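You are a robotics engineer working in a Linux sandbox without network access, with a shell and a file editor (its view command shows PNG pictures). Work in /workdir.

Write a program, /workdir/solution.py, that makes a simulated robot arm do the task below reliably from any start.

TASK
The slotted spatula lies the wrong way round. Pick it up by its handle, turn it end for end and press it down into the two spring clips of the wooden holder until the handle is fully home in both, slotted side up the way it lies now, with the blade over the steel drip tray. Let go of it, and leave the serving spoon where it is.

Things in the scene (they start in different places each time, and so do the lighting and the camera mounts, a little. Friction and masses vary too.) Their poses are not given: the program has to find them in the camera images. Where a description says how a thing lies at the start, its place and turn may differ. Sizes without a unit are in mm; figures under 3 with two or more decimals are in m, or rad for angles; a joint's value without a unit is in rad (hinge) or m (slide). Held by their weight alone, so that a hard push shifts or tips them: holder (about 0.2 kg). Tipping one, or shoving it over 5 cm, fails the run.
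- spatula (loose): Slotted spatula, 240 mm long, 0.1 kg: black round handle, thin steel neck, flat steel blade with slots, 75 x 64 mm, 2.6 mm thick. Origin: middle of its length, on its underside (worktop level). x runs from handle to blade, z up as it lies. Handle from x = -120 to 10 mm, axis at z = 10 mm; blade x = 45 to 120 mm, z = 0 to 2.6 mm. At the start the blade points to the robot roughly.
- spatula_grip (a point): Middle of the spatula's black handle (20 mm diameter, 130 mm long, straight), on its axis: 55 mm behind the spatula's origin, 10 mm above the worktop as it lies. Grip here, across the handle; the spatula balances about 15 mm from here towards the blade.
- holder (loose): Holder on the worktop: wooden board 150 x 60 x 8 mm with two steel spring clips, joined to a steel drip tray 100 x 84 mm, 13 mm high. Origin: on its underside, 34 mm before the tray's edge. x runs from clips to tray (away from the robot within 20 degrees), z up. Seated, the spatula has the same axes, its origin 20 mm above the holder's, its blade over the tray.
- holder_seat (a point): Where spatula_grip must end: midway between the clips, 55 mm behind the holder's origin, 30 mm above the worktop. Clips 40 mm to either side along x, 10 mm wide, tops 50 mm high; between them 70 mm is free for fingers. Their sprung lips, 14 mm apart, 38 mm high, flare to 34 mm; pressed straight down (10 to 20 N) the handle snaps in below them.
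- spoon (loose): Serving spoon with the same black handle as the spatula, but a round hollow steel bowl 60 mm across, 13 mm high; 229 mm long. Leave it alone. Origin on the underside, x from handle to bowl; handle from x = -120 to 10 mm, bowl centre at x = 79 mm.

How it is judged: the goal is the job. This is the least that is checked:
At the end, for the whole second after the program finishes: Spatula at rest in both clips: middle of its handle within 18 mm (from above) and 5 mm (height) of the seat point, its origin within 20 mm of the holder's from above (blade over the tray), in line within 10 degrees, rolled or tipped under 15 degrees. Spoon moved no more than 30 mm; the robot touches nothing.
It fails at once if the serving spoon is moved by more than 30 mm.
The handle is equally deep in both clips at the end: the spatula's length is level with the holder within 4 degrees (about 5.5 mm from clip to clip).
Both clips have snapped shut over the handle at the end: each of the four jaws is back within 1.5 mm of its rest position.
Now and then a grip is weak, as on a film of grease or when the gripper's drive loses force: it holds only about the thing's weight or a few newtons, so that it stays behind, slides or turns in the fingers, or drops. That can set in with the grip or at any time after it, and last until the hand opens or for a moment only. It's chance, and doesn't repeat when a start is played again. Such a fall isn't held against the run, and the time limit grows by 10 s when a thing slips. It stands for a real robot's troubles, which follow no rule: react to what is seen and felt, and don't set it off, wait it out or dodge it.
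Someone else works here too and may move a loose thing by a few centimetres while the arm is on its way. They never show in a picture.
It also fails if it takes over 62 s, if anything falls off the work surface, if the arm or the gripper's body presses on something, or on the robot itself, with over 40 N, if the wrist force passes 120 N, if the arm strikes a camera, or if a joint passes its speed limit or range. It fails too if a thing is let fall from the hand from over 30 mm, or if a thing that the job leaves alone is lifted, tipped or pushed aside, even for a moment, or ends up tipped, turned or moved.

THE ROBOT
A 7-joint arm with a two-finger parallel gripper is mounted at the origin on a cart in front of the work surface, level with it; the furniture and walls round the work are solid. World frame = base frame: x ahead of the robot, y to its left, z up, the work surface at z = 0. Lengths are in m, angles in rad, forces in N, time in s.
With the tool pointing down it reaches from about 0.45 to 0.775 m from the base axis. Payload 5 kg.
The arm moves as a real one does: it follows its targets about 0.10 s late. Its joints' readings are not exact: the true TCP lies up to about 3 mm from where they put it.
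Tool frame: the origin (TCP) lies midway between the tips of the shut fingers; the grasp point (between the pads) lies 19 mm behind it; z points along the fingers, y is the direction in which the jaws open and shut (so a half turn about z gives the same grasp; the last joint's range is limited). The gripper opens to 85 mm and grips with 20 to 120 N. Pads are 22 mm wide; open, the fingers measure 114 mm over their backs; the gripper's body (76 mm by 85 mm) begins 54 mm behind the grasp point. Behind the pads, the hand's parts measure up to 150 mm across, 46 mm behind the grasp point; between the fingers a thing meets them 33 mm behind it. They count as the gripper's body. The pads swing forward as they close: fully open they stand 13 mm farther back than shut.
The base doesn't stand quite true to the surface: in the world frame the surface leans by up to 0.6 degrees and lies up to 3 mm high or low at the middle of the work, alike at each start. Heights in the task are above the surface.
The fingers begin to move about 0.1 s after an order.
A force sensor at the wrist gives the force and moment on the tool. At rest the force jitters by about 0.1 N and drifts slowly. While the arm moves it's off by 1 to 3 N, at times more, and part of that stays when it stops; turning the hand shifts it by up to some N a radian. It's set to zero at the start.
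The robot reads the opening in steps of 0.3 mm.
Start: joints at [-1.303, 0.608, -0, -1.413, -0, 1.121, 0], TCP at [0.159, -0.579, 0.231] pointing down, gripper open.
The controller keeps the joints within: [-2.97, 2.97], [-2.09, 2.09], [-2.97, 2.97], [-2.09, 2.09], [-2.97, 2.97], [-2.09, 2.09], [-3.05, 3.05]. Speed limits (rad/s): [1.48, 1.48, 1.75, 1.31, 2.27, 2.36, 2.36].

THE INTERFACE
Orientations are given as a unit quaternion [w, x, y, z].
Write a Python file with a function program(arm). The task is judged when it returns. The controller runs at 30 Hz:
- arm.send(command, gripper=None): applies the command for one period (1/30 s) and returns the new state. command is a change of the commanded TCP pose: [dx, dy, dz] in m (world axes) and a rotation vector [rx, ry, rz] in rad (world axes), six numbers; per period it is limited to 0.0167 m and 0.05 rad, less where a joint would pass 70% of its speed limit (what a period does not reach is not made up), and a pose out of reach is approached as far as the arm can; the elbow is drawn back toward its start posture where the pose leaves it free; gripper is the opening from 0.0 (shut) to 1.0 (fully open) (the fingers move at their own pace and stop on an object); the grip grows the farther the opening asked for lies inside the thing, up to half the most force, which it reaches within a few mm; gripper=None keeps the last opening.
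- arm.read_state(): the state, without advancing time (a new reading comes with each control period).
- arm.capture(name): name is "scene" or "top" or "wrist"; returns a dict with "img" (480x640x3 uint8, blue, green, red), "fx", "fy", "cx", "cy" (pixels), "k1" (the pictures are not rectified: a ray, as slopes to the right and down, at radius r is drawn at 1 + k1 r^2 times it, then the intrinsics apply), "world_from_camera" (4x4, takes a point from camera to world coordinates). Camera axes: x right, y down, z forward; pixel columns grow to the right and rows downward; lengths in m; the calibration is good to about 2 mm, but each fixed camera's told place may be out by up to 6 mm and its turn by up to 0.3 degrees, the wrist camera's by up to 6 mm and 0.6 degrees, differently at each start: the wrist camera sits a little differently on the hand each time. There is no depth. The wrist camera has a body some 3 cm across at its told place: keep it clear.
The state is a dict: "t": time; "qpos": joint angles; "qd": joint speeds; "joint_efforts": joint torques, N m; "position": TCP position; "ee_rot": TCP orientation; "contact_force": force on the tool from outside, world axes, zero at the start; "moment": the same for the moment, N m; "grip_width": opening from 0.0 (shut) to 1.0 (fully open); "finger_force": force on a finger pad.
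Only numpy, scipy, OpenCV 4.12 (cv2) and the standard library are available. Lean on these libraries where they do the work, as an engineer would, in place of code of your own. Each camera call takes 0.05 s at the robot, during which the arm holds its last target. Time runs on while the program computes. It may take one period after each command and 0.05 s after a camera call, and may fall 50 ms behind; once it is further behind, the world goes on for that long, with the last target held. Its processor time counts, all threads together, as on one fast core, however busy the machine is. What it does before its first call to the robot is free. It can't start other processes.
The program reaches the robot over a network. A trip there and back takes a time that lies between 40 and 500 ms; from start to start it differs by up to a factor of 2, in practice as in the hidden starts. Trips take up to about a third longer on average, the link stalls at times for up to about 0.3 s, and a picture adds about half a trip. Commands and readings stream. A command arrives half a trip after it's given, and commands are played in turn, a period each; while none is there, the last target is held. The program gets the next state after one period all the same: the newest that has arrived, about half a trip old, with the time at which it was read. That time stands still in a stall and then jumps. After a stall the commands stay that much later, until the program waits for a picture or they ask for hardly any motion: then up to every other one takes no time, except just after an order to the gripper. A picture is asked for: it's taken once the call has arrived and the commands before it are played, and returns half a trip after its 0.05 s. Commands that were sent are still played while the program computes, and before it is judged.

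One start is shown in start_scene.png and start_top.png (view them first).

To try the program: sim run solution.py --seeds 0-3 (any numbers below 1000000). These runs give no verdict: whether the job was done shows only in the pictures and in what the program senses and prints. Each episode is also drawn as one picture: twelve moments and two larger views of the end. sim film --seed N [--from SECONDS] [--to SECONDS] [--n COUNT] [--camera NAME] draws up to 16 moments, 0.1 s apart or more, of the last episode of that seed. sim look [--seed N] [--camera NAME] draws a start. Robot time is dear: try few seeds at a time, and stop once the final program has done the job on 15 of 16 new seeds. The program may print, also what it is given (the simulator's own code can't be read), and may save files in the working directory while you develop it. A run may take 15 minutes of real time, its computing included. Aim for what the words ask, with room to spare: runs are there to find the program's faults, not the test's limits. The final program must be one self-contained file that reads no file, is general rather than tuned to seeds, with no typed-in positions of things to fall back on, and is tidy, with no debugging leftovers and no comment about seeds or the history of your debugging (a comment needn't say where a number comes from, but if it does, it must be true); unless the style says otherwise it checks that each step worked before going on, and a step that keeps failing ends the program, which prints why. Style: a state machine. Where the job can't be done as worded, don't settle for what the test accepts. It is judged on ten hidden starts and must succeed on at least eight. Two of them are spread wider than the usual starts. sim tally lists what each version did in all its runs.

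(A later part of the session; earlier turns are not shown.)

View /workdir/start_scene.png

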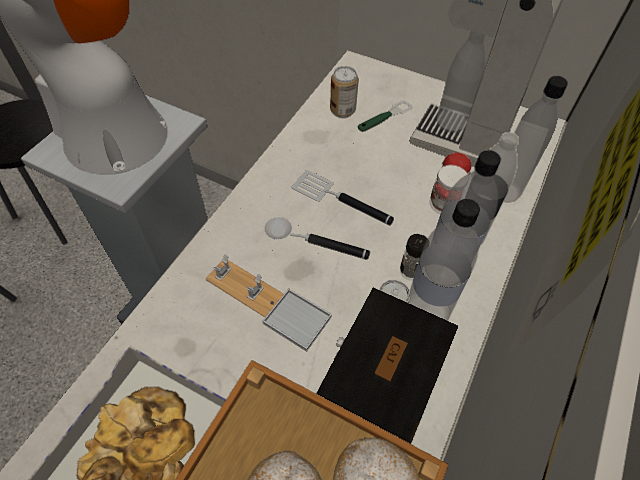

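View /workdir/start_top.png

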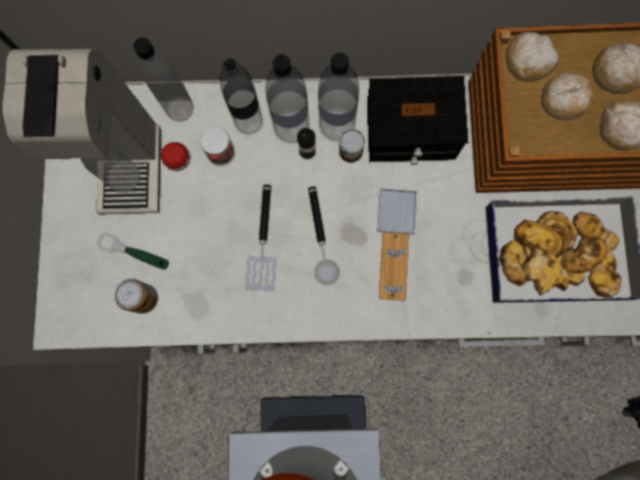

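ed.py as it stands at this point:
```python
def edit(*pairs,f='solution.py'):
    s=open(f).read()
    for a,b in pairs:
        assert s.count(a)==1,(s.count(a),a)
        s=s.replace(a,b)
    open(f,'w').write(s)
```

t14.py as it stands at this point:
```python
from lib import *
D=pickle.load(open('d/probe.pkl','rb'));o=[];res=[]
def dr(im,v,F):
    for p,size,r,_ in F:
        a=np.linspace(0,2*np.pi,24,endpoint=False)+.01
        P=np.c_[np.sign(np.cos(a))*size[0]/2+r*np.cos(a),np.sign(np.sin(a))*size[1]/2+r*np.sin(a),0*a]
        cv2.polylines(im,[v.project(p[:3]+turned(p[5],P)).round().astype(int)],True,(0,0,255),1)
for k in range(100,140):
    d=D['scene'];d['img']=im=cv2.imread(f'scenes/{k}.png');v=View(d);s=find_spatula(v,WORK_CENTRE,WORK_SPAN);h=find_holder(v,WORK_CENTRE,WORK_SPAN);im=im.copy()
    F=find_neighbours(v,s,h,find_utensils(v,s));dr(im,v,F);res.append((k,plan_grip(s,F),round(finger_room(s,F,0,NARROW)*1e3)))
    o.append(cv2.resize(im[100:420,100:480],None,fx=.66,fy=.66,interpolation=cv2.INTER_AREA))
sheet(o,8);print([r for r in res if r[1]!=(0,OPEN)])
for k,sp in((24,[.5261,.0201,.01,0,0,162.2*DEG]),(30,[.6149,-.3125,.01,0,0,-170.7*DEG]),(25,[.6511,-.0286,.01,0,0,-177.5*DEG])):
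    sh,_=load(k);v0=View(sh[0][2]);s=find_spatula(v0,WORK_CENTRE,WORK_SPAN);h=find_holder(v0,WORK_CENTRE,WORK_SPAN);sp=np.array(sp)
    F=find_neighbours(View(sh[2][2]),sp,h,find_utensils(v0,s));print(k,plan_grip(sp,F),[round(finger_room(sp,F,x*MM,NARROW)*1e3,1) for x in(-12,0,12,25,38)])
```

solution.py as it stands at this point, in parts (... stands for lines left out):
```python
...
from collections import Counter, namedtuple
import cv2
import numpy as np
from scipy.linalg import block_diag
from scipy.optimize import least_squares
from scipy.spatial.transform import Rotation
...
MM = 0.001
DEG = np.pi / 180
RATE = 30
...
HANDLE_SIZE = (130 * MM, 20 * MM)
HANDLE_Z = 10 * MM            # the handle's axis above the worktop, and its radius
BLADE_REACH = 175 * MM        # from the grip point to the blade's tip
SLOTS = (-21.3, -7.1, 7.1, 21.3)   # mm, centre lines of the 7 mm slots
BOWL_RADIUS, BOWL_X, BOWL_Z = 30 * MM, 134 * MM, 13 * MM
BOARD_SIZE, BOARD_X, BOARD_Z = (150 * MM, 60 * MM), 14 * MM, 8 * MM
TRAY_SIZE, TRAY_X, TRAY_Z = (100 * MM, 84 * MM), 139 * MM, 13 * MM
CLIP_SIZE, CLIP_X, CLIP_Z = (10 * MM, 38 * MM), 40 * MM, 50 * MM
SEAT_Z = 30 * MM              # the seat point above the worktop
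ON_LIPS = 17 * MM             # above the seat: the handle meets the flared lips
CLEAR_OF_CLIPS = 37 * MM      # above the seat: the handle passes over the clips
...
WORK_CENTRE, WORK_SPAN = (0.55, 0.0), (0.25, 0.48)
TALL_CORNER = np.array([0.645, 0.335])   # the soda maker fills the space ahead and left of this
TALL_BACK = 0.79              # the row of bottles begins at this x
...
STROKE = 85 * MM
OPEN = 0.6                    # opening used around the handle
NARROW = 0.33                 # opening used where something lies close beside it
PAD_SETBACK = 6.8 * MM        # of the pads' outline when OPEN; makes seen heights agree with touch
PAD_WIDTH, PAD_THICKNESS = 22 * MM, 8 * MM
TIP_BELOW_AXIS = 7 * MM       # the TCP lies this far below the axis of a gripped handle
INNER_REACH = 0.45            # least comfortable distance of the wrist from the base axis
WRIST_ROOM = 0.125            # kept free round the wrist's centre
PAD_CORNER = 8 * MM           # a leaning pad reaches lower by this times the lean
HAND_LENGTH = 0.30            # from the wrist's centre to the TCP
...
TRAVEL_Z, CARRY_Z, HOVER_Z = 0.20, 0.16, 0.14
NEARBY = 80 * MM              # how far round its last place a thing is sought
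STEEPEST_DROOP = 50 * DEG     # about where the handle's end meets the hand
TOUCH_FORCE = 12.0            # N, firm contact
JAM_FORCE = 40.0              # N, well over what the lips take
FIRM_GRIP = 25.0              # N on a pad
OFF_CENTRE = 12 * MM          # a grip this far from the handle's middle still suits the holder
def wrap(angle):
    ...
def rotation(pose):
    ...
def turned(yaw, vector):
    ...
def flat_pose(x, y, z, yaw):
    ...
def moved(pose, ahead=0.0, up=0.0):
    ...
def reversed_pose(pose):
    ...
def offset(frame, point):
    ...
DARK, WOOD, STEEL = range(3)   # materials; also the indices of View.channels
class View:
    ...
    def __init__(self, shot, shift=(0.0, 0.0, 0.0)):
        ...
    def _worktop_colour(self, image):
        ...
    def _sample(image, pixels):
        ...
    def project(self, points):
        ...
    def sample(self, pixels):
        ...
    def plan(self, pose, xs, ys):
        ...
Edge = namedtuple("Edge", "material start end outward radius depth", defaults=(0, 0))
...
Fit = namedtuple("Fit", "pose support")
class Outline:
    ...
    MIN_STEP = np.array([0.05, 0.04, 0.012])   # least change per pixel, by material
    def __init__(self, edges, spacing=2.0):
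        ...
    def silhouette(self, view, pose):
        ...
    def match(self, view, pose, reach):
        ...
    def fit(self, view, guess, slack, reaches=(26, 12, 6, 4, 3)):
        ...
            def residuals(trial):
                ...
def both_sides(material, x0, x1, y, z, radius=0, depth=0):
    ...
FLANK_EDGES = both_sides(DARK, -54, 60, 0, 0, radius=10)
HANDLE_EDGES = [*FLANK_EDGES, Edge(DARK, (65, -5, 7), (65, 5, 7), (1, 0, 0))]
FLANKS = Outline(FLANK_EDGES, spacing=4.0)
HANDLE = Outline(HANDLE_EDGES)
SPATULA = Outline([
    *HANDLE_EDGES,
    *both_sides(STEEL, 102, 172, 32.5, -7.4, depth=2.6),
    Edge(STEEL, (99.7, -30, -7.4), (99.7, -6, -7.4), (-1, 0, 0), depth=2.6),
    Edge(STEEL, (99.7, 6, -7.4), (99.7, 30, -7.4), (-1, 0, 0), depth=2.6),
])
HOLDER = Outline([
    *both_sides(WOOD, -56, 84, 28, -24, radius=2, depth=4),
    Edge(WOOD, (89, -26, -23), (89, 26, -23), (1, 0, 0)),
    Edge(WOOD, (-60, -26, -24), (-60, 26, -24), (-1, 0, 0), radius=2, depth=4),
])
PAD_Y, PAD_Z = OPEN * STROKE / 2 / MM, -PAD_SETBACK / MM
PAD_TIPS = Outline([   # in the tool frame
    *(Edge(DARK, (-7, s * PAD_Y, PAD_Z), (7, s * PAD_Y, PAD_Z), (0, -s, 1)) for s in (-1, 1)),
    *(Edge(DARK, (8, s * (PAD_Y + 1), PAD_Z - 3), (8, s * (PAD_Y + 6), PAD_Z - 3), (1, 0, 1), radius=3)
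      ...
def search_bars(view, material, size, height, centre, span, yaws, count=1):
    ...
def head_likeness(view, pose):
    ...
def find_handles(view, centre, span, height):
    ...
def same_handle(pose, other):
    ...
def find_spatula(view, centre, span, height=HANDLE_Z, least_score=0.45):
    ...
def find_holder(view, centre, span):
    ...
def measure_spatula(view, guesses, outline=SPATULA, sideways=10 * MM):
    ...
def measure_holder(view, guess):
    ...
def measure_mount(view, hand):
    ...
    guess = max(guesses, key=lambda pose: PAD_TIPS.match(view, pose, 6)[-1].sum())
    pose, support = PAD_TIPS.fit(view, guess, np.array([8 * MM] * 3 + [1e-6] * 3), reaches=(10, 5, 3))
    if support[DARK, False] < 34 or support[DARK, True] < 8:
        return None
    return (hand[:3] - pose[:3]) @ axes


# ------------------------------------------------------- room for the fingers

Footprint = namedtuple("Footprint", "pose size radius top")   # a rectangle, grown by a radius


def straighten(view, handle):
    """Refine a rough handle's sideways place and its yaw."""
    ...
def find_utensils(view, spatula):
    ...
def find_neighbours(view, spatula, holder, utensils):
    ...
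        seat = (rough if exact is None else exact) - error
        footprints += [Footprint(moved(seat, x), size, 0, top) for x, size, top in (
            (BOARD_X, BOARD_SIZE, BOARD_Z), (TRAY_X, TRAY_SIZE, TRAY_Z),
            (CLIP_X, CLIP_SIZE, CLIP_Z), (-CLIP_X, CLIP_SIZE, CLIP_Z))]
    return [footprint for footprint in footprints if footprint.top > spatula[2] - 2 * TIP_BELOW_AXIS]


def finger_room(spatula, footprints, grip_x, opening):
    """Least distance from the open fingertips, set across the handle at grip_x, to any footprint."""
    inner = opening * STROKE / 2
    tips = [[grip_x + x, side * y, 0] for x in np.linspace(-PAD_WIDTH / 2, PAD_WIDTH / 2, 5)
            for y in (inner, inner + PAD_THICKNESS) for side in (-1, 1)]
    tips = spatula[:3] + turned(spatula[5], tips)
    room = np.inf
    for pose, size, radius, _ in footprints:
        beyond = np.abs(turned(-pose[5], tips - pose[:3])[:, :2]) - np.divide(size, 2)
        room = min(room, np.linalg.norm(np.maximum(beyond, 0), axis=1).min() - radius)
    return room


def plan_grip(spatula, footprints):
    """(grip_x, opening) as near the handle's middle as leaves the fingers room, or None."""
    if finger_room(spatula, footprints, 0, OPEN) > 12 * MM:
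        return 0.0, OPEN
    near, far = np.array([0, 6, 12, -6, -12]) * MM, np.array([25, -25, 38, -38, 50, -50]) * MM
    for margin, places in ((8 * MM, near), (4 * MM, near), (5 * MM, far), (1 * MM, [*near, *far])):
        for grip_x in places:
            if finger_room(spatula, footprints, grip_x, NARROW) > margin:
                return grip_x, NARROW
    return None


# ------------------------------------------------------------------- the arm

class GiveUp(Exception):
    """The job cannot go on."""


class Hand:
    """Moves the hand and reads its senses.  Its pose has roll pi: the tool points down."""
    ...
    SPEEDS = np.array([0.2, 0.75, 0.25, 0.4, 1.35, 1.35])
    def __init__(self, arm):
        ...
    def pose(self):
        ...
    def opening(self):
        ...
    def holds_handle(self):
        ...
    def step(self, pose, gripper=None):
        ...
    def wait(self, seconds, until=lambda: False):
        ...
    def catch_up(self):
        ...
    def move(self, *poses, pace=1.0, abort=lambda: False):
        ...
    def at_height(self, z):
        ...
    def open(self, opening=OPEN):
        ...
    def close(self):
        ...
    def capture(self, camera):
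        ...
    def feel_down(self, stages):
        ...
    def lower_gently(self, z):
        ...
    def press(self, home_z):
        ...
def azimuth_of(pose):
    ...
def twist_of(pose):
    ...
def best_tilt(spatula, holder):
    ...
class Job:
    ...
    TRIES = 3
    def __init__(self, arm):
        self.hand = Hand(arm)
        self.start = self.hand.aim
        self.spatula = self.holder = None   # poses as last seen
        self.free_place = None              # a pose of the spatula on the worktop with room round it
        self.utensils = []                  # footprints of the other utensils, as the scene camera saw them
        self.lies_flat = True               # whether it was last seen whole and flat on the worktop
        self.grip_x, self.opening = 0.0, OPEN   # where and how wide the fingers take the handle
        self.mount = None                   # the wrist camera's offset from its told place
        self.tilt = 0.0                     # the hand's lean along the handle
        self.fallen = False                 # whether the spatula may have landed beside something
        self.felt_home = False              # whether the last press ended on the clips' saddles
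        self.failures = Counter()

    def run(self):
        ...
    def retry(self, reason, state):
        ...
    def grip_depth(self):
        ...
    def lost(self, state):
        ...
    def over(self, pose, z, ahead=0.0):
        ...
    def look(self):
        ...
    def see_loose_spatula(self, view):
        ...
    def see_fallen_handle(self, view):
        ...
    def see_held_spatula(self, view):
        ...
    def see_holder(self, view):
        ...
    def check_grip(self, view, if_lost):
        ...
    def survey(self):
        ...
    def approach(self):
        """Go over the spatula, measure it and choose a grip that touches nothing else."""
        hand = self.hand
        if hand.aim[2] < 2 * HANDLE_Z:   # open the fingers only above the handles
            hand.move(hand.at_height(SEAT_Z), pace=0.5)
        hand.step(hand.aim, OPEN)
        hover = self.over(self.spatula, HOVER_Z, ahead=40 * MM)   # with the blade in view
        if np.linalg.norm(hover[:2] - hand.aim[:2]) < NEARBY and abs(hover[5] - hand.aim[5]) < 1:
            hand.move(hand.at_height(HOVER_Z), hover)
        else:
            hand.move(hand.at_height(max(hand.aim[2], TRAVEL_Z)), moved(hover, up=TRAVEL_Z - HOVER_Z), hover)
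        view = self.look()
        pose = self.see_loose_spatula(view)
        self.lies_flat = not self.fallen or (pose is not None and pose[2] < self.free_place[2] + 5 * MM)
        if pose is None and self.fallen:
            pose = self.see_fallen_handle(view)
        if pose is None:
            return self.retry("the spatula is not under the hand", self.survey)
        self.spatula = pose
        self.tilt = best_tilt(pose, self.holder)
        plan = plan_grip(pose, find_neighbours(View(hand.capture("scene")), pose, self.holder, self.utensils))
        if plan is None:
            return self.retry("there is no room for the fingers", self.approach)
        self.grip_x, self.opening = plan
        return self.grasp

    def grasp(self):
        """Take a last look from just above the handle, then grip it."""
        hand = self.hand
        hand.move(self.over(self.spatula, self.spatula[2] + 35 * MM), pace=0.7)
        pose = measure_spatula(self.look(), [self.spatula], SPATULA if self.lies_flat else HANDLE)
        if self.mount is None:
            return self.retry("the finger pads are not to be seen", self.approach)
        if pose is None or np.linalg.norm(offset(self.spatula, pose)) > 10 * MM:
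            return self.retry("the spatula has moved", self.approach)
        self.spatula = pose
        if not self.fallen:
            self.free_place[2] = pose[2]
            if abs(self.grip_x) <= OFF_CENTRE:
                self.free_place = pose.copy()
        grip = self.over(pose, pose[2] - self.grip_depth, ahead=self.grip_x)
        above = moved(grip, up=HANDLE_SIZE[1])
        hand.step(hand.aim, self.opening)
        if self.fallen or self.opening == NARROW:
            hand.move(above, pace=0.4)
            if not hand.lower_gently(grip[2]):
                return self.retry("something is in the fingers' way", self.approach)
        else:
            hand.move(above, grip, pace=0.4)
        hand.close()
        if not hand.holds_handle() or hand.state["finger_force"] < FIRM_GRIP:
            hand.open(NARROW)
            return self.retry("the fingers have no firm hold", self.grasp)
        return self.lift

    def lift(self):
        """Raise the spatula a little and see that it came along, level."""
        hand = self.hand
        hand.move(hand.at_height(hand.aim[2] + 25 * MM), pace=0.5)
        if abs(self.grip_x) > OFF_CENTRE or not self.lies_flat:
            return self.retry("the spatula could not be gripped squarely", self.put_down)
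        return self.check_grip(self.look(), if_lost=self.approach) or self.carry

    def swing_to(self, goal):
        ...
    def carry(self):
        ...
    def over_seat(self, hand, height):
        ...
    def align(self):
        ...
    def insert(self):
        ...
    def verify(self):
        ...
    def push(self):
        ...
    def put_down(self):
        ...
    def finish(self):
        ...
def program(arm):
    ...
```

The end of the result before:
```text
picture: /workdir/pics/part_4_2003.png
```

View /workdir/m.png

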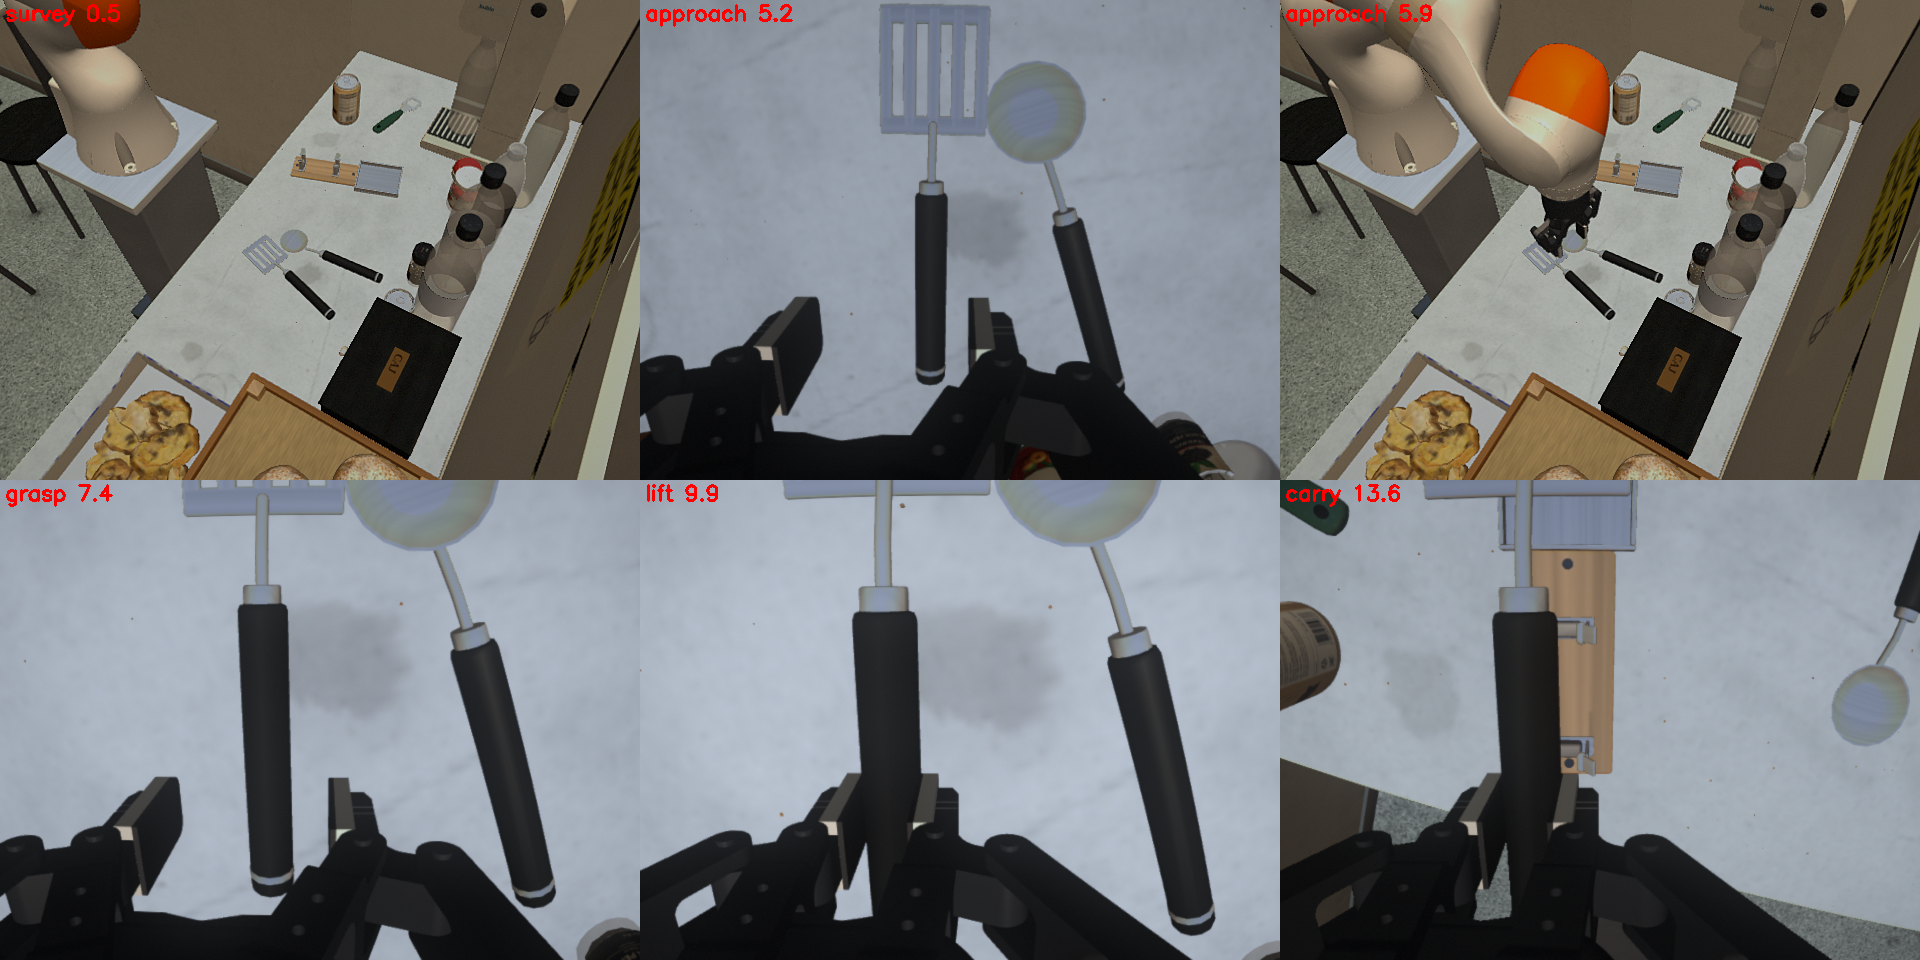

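```bash
cd /workdir; python3 - <<'E'
from ed import edit
s=open('solution.py').read()
a=s.index("def finger_room"); b=s.index("def plan_grip")
s=s[:a]+'''def room_round(spatula, points, footprints):
    """Least distance from any footprint to points (x, y) given in the spatula's frame."""
    places = spatula[:3] + turned(spatula[5], np.c_[points, np.zeros(len(points))])
    room = np.inf
    for pose, size, radius, _ in footprints:
        beyond = np.abs(turned(-pose[5], places - pose[:3])[:, :2]) - np.divide(size, 2)
        room = min(room, np.linalg.norm(np.maximum(beyond, 0), axis=1).min() - radius)
    return room


def fingertips(grip_x, opening):
    inner = opening * STROKE / 2
    return [(grip_x + x, side * y) for x in np.linspace(-PAD_WIDTH / 2, PAD_WIDTH / 2, 5)
            for y in (inner, inner + PAD_THICKNESS) for side in (-1, 1)]


'''+s[b:]
open('solution.py','w').write(s)
edit(
("finger_room(spatula, footprints, 0, OPEN)","room_round(spatula, fingertips(0, OPEN), footprints)"),
("finger_room(spatula, footprints, grip_x, NARROW)","room_round(spatula, fingertips(grip_x, NARROW), footprints)"),
('''# ------------------------------------------------------------------- the arm
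''','''def plan_sidestep(spatula, footprints, grip_x):
    """The shortest slide that frees the spatula for lifting: its blade can lie under the bowl's rim."""
    blade = [(x, y) for x in np.linspace(100, 175, 11) for y in np.linspace(-32, 32, 9)]
    handle = [(x, y) for x in np.linspace(-65, 65, 14) for y in (-10, 10)]
    points = np.r_[np.array(blade + handle) * MM, fingertips(grip_x, HANDLE_SIZE[1] / STROKE)]
    wanted = 7 * MM
    if room_round(spatula, points, footprints) > wanted:
        return np.zeros(6)
    steps = [flat_pose(*turned(heading * DEG, [length * MM, 0, 0]), 0)
             for length in (0, 5, 10, 16) for heading in range(0, 360, 45)]
    return max(steps, key=lambda step: min(room_round(spatula + step, points, footprints), wanted))


# ------------------------------------------------------------------- the arm
'''),
("# ------------------------------------------------------- room for the fingers","# ------------------------------------------------------- room to grip and lift"),
('''        plan = plan_grip(pose, find_neighbours(View(hand.capture("scene")), pose, self.holder, self.utensils))
''','''        neighbours = find_neighbours(View(hand.capture("scene")), pose, self.holder, self.utensils)
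        plan = plan_grip(pose, neighbours)
'''),
('''        self.grip_x, self.opening = plan
''','''        self.grip_x, self.opening = plan
        self.sidestep = plan_sidestep(pose, neighbours, self.grip_x) if self.lies_flat else np.zeros(6)
'''),
("                self.free_place = pose.copy()\n","                self.free_place = pose + self.sidestep\n"),
("        self.mount = None  ","        self.sidestep = np.zeros(6)         # the slide that comes before the lift\n        self.mount = None  "),
('''        hand.move(hand.at_height(hand.aim[2] + 25 * MM), pace=0.5)
''','''        if self.sidestep.any():
            hand.move(moved(hand.aim + self.sidestep, up=0.7 * MM), pace=0.2)
        hand.move(hand.at_height(hand.aim[2] + 24 * MM), pace=0.5)
'''),
)
s=open('harness.txt').read();s=s[:s.index('_pg=plan_grip')].replace('''msg+=f" grip={job.grip_x*1e3:.0f},{job.opening}"''','''msg+=f" grip={job.grip_x*1e3:.0f},{job.opening} side={job.sidestep[:2]*1e3}"''');open('harness.txt','w').write(s)
s=open('t14.py').read().replace("round(finger_room(s,F,0,NARROW)*1e3)","plan_sidestep(s,F,0)[:2]*1e3, sum(f.radius==BOWL_RADIUS for f in F)").replace("r[1]!=(0,OPEN)","r[1]!=(0,OPEN) or r[2].any() or r[3]!=1").replace("[round(finger_room(sp,F,x*MM,NARROW)*1e3,1) for x in(-12,0,12,25,38)]","plan_sidestep(sp,F,plan_grip(sp,F)[0])*1e3");open('t14.py','w').write(s)
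E
python3 t14.py; cat solution.py harness.txt > dev.py; for s in 2003 2000; do sim run dev.py --seeds $s | cut -c1-170; done; sim tally | tail -2
```

View /workdir/m.png

```text
[(107, (np.float64(0.0), 0.33), array([0., 0.]), 1), (122, (np.float64(0.0), 0.33), array([0., 0.]), 1)]
24 (np.float64(0.025), 0.33) [0. 0. 0. 0. 0. 0.]
30 (0.0, 0.6) [0. 0. 0. 0. 0. 0.]
25 (np.float64(0.0), 0.33) [0. 0. 0. 0. 0. 0.]
seed 2003: ran (23.95 s, 1.82 s of it while the program computed)
  peaks (forces smoothed over 0.04 s; joint_speed as a share of its limit): {'wrist_N': 38.78, 'joint_speed': 0.56}
  printed:
      0.5 survey   w=51.3 ff=0 sp=[ 598. -159.   10.    0.    0.  164.] q7=0.00 ho=[452.7 136.7  30.    0.    0.   18. ] tilt=0.0
      6.5 approach w=51.0 ff=0 sp=[ 603.3 -158.1   12.7   -0.3    0.9  162.5] q7=-2.84 grip=0,0.6 side=[-7.1 -7.1] mount=[ 3.2  2.3 -6.8]
      9.6 grasp    w=17.6 ff=59 sp=[ 602.6 -158.3   10.8   -0.5    0.1  162.4] q7=-2.87
     11.1 lift     w=17.6 ff=59 inhand=[0.  0.4 6.3] [ 0.   0.2 -0.1]
     14.7 carry    w=17.6 ff=59 inhand=[-0.1  0.4  6.6] [ 0.   0.5 -0.1] ho=[457.7 138.2  31.9  17.3]
     16.2 align    w=17.6 ff=59 inhand=[-0.1  0.4  6.5] [ 0.   0.2 -0.2] ho=[457.5 137.8  30.5  17.3] rel=[ 0.2  0.3 38.3] [ 0.   0.2 -0. ]
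       press True end above -0.9 19.5:0 19.0:0 18.9:1 17.9:1 16.5:0 15.9:2 14.9:9 13.8:11 13.0:11 12.1:11 11.0:10 10.2:9 9.2:8 8.2:6 7.3:4 6.3:3 5.2:1 4.2:-0 3.2:-2 2.2:-
     20.4 insert   w=49.4 ff=0
     21.6 verify   w=51.0 ff=0 ho=[457.6 138.   30.6  17.5] rel=[ 0.1 -0.1 -0. ] [0.  0.3 0. ]
    The spatula is home in both clips.
     22.3 finish   w=51.0 ff=0
    saved 32
seed 2003 drawn, picture: /workdir/pics/film_41_2003.png
1 run
seed 2000: ran (23.6 s, 1.3 s of it while the program computed)
  peaks (forces smoothed over 0.04 s; joint_speed as a share of its limit): {'wrist_N': 41.24, 'joint_speed': 0.59}; upsets: ['spatula was moved 18 mm at 2.8 s']
  printed:
      0.5 survey   w=51.0 ff=0 sp=[ 601. -312.   10.    0.    0. -172.] q7=0.00 ho=[461. -45.  30.   0.   0.   0.] tilt=0.0
      5.1 approach w=51.0 ff=0 sp=[ 614.9 -312.5   10.9   -0.3    0.1 -170.7] q7=2.41 grip=0,0.6 side=[0. 0.] mount=[ 0.5  0.4 -0.7]
      8.3 grasp    w=17.6 ff=59 sp=[ 614.5 -313.1   10.7   -0.7    0.3 -170.8] q7=2.48
      9.4 lift     w=17.6 ff=59 inhand=[-0.2  0.4  6.1] [ 0.   0.  -0.1]
     13.1 carry    w=17.6 ff=59 inhand=[-0.2  0.4  5.9] [ 0.  -0.2 -0.1] ho=[452.9 -43.8  30.8   0.4]
     14.9 align    w=17.6 ff=59 inhand=[-0.3  0.5  6.2] [ 0.  -0.2 -0.1] ho=[452.3 -43.7  30.5   0.5] rel=[ 0.5 -0.  37.5] [ 0.  -0.1 -0.1]
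       press True end above -0.6 19.0:0 19.0:0 17.9:0 16.3:2 15.8:4 14.7:9 13.4:10 12.8:10 11.6:10 10.5:9 9.8:8 8.5:5 7.5:4 6.5:2 5.3:0 4.3:-1 3.2:-2 2.1:-1 1.5:-1 1.5:-1
     19.8 insert   w=50.7 ff=0
     21.2 verify   w=51.0 ff=0 ho=[452.3 -43.9  30.4   0.7] rel=[ 0.4 -0.1  0.3] [ 0.  -0.8 -0.1]
    The spatula is home in both clips.
     21.8 finish   w=51.0 ff=0
    saved 33
seed 2000 drawn, picture: /workdir/pics/film_42_2000.png
1 run
version 22, dev.py: 2 runs, on seeds 2000,2003; peak wrist force 41 N, highest fall 0 mm, largest shift of a thing to be left alone 0 mm
The program as it stands hasn't run.
```

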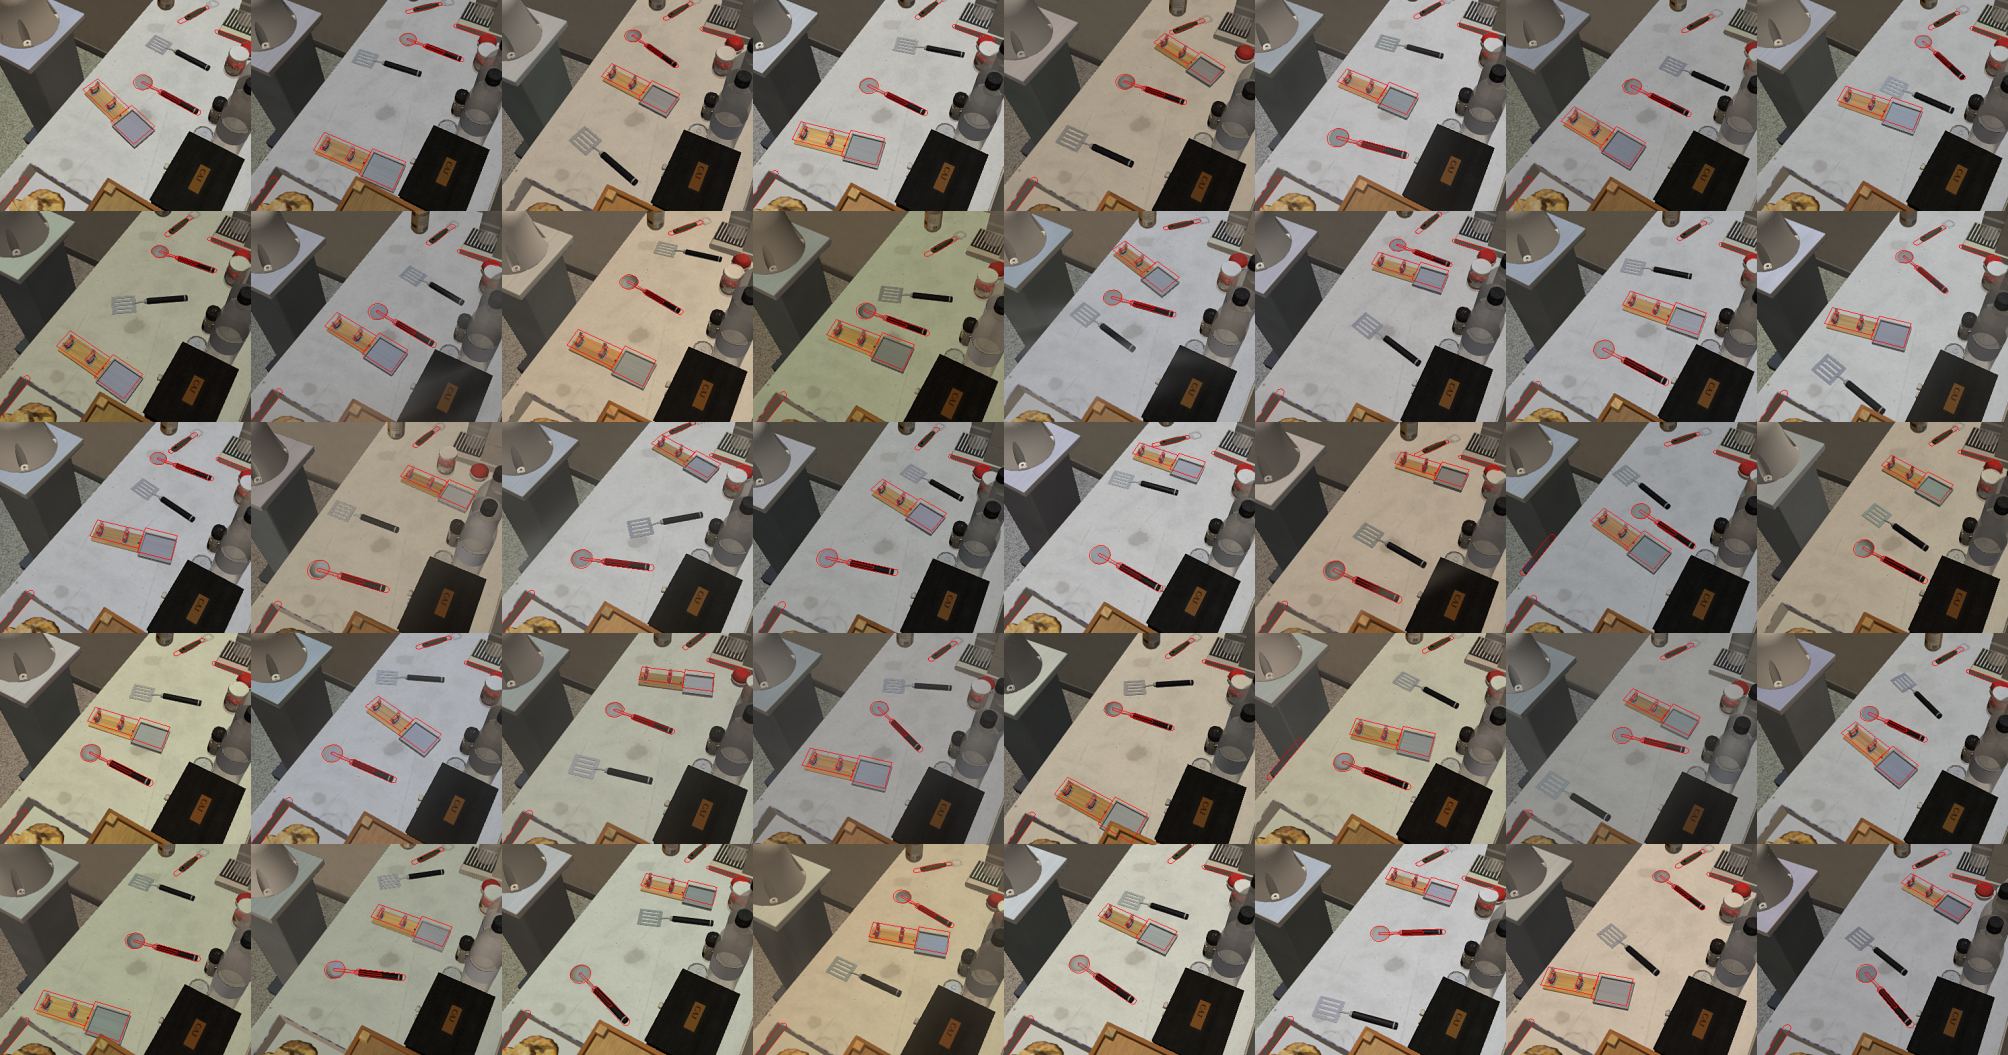

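```bash
cd /workdir; python3 -m py_compile solution.py; awk 'length>116' solution.py; grep -n -i -E "seed|debug|pickle|[^.f_ ]open\(" solution.py; sim run solution.py --seeds 3000-3007 | grep -v drawn; sim tally | tail -1
```

```text
seed 3000: ran (20.72 s, 1.15 s of it while the program computed)
  peaks (forces smoothed over 0.04 s; joint_speed as a share of its limit): {'wrist_N': 30.05, 'joint_speed': 0.56}; upsets: ['spatula was moved 17 mm at 2.7 s']
  printed:
    The spatula is home in both clips.
seed 3001: ran (30.67 s, 1.97 s of it while the program computed)
  peaks (forces smoothed over 0.04 s; joint_speed as a share of its limit): {'wrist_N': 32.34, 'joint_speed': 0.55}
  printed:
    10.4 s: the spatula slipped out of the fingers; going to approach.
    The spatula is home in both clips.
seed 3002: ran (35.49 s, 2.02 s of it while the program computed)
  peaks (forces smoothed over 0.04 s; joint_speed as a share of its limit): {'wrist_N': 41.15, 'joint_speed': 0.57}
  printed:
    9.9 s: the spatula slipped out of the fingers; going to survey.
    The spatula is home in both clips.
seed 3003: ran (24.86 s, 1.12 s of it while the program computed)
  peaks (forces smoothed over 0.04 s; joint_speed as a share of its limit): {'wrist_N': 36.12, 'joint_speed': 0.53}
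  printed:
    The spatula is home in both clips.
seed 3004: ran (23.33 s, 1.64 s of it while the program computed)
  peaks (forces smoothed over 0.04 s; joint_speed as a share of its limit): {'wrist_N': 27.52, 'joint_speed': 0.55}
  printed:
    The spatula is home in both clips.
seed 3005: ran (23.32 s, 1.39 s of it while the program computed)
  peaks (forces smoothed over 0.04 s; joint_speed as a share of its limit): {'wrist_N': 39.29, 'joint_speed': 0.55}; upsets: ['spatula was moved 35 mm at 4.6 s']
  printed:
    The spatula is home in both clips.
seed 3006: ran (22.55 s, 1.24 s of it while the program computed)
  peaks (forces smoothed over 0.04 s; joint_speed as a share of its limit): {'wrist_N': 35.8, 'joint_speed': 0.56}; upsets: ['spatula was moved 27 mm at 3.0 s']
  printed:
    The spatula is home in both clips.
seed 3007: ran (22.12 s, 1.12 s of it while the program computed)
  peaks (forces smoothed over 0.04 s; joint_speed as a share of its limit): {'wrist_N': 30.25, 'joint_speed': 0.51}; upsets: ['spatula was moved 22 mm at 4.1 s']
  printed:
    The spatula is home in both clips.
8 run
version 23, solution.py as it stands: 8 runs, on seeds 3000-3007; peak wrist force 41 N, highest fall 9 mm, largest shift of a thing to be left alone 0 mm
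```

```bash
cd /workdir; sim run solution.py --seeds 3008-3015 | grep -v drawn; sim tally | tail -1; python3 -c "
import cv2,numpy as np,glob
o=[]
for s in range(3000,3016):
    im=cv2.imread(sorted(glob.glob(f'pics/film_*_{s}.png'))[-1]); o.append(cv2.resize(im[675:,:600],(480,360),interpolation=cv2.INTER_AREA))
cv2.imwrite('m2.png',np.vstack([np.hstack(o[i:i+4]) for i in range(0,16,4)]))"
```

View /workdir/m2.png

```text
seed 3008: ran (23.96 s, 1.43 s of it while the program computed)
  peaks (forces smoothed over 0.04 s; joint_speed as a share of its limit): {'wrist_N': 30.01, 'joint_speed': 0.51}; upsets: ['spatula was moved 26 mm at 4.0 s']
  printed:
    The spatula is home in both clips.
seed 3009: ran (23.18 s, 1.41 s of it while the program computed)
  peaks (forces smoothed over 0.04 s; joint_speed as a share of its limit): {'wrist_N': 35.47, 'joint_speed': 0.51}; upsets: ['spatula was moved 21 mm at 4.1 s']
  printed:
    The spatula is home in both clips.
seed 3010: ran (26.07 s, 1.57 s of it while the program computed)
  peaks (forces smoothed over 0.04 s; joint_speed as a share of its limit): {'wrist_N': 33.08, 'joint_speed': 0.57}; upsets: ['spatula was moved 18 mm at 4.7 s']
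  printed:
    The spatula is home in both clips.
seed 3011: ran (22.37 s, 1.68 s of it while the program computed)
  peaks (forces smoothed over 0.04 s; joint_speed as a share of its limit): {'wrist_N': 36.36, 'joint_speed': 0.56}; upsets: ['spatula was moved 27 mm at 2.9 s']
  printed:
    The spatula is home in both clips.
seed 3012: ran (22.37 s, 1.37 s of it while the program computed)
  peaks (forces smoothed over 0.04 s; joint_speed as a share of its limit): {'wrist_N': 31.99, 'joint_speed': 0.56}
  printed:
    The spatula is home in both clips.
seed 3013: ran (24.26 s, 1.66 s of it while the program computed)
  peaks (forces smoothed over 0.04 s; joint_speed as a share of its limit): {'wrist_N': 28.73, 'joint_speed': 0.47}
  printed:
    The spatula is home in both clips.
seed 3014: ran (30.39 s, 2.02 s of it while the program computed)
  peaks (forces smoothed over 0.04 s; joint_speed as a share of its limit): {'wrist_N': 29.46, 'joint_speed': 0.56}; upsets: ['spatula was moved 22 mm at 3.0 s']
  printed:
    9.6 s: the spatula slipped out of the fingers; going to approach.
    The spatula is home in both clips.
seed 3015: ran (21.47 s, 1.11 s of it while the program computed)
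  peaks (forces smoothed over 0.04 s; joint_speed as a share of its limit): {'wrist_N': 31.26, 'joint_speed': 0.56}; upsets: ['spatula was moved 17 mm at 2.8 s']
  printed:
    The spatula is home in both clips.
8 run
version 23, solution.py as it stands: 16 runs, on seeds 3000-3015; peak wrist force 41 N, highest fall 9 mm, largest shift of a thing to be left alone 0 mm
```

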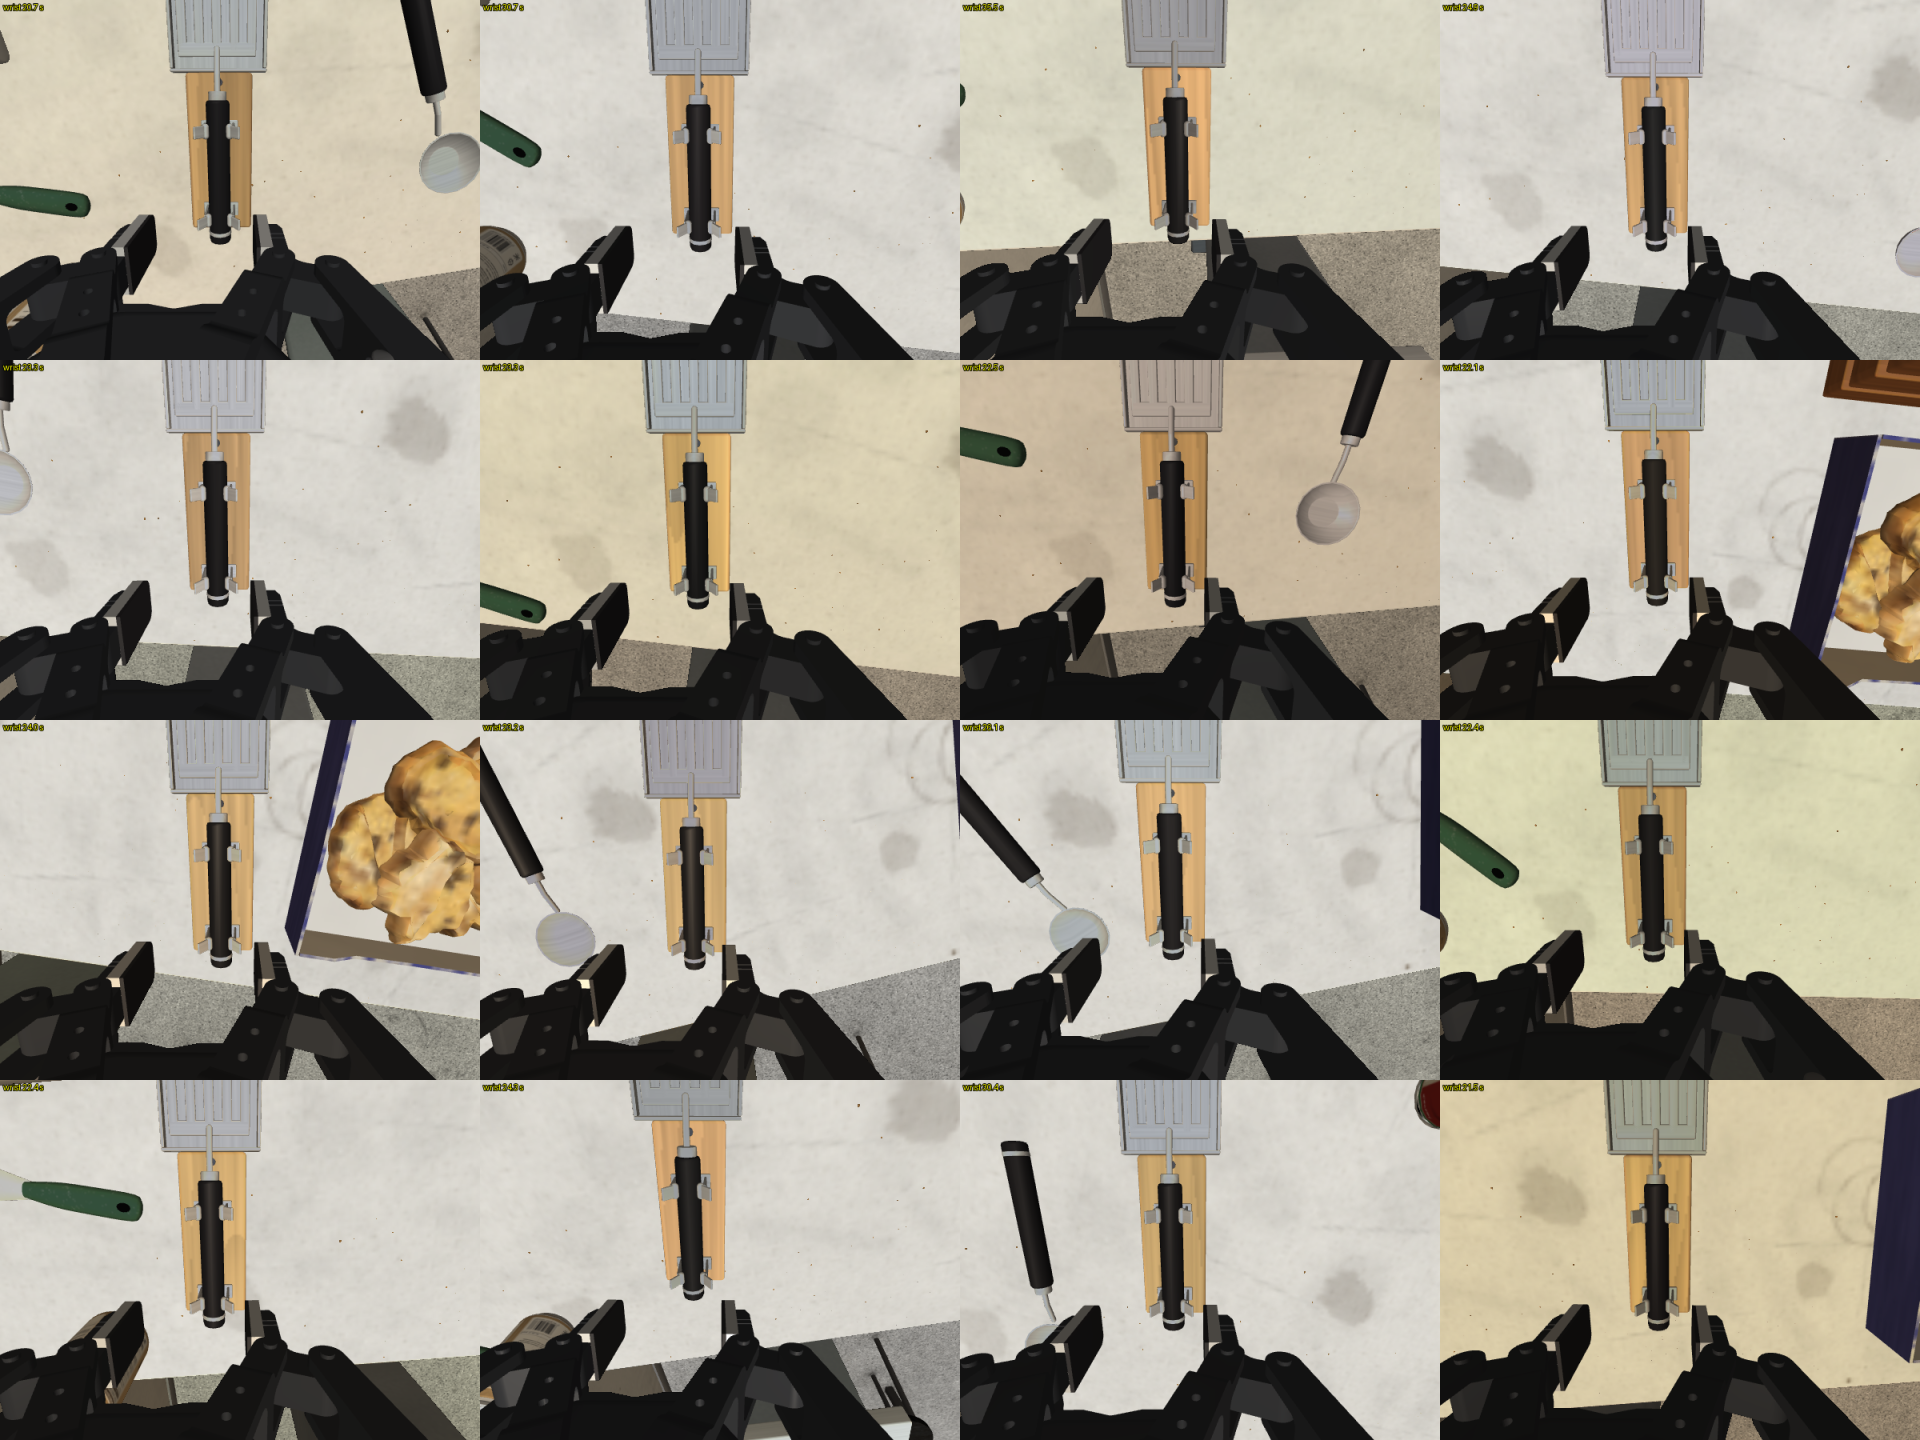

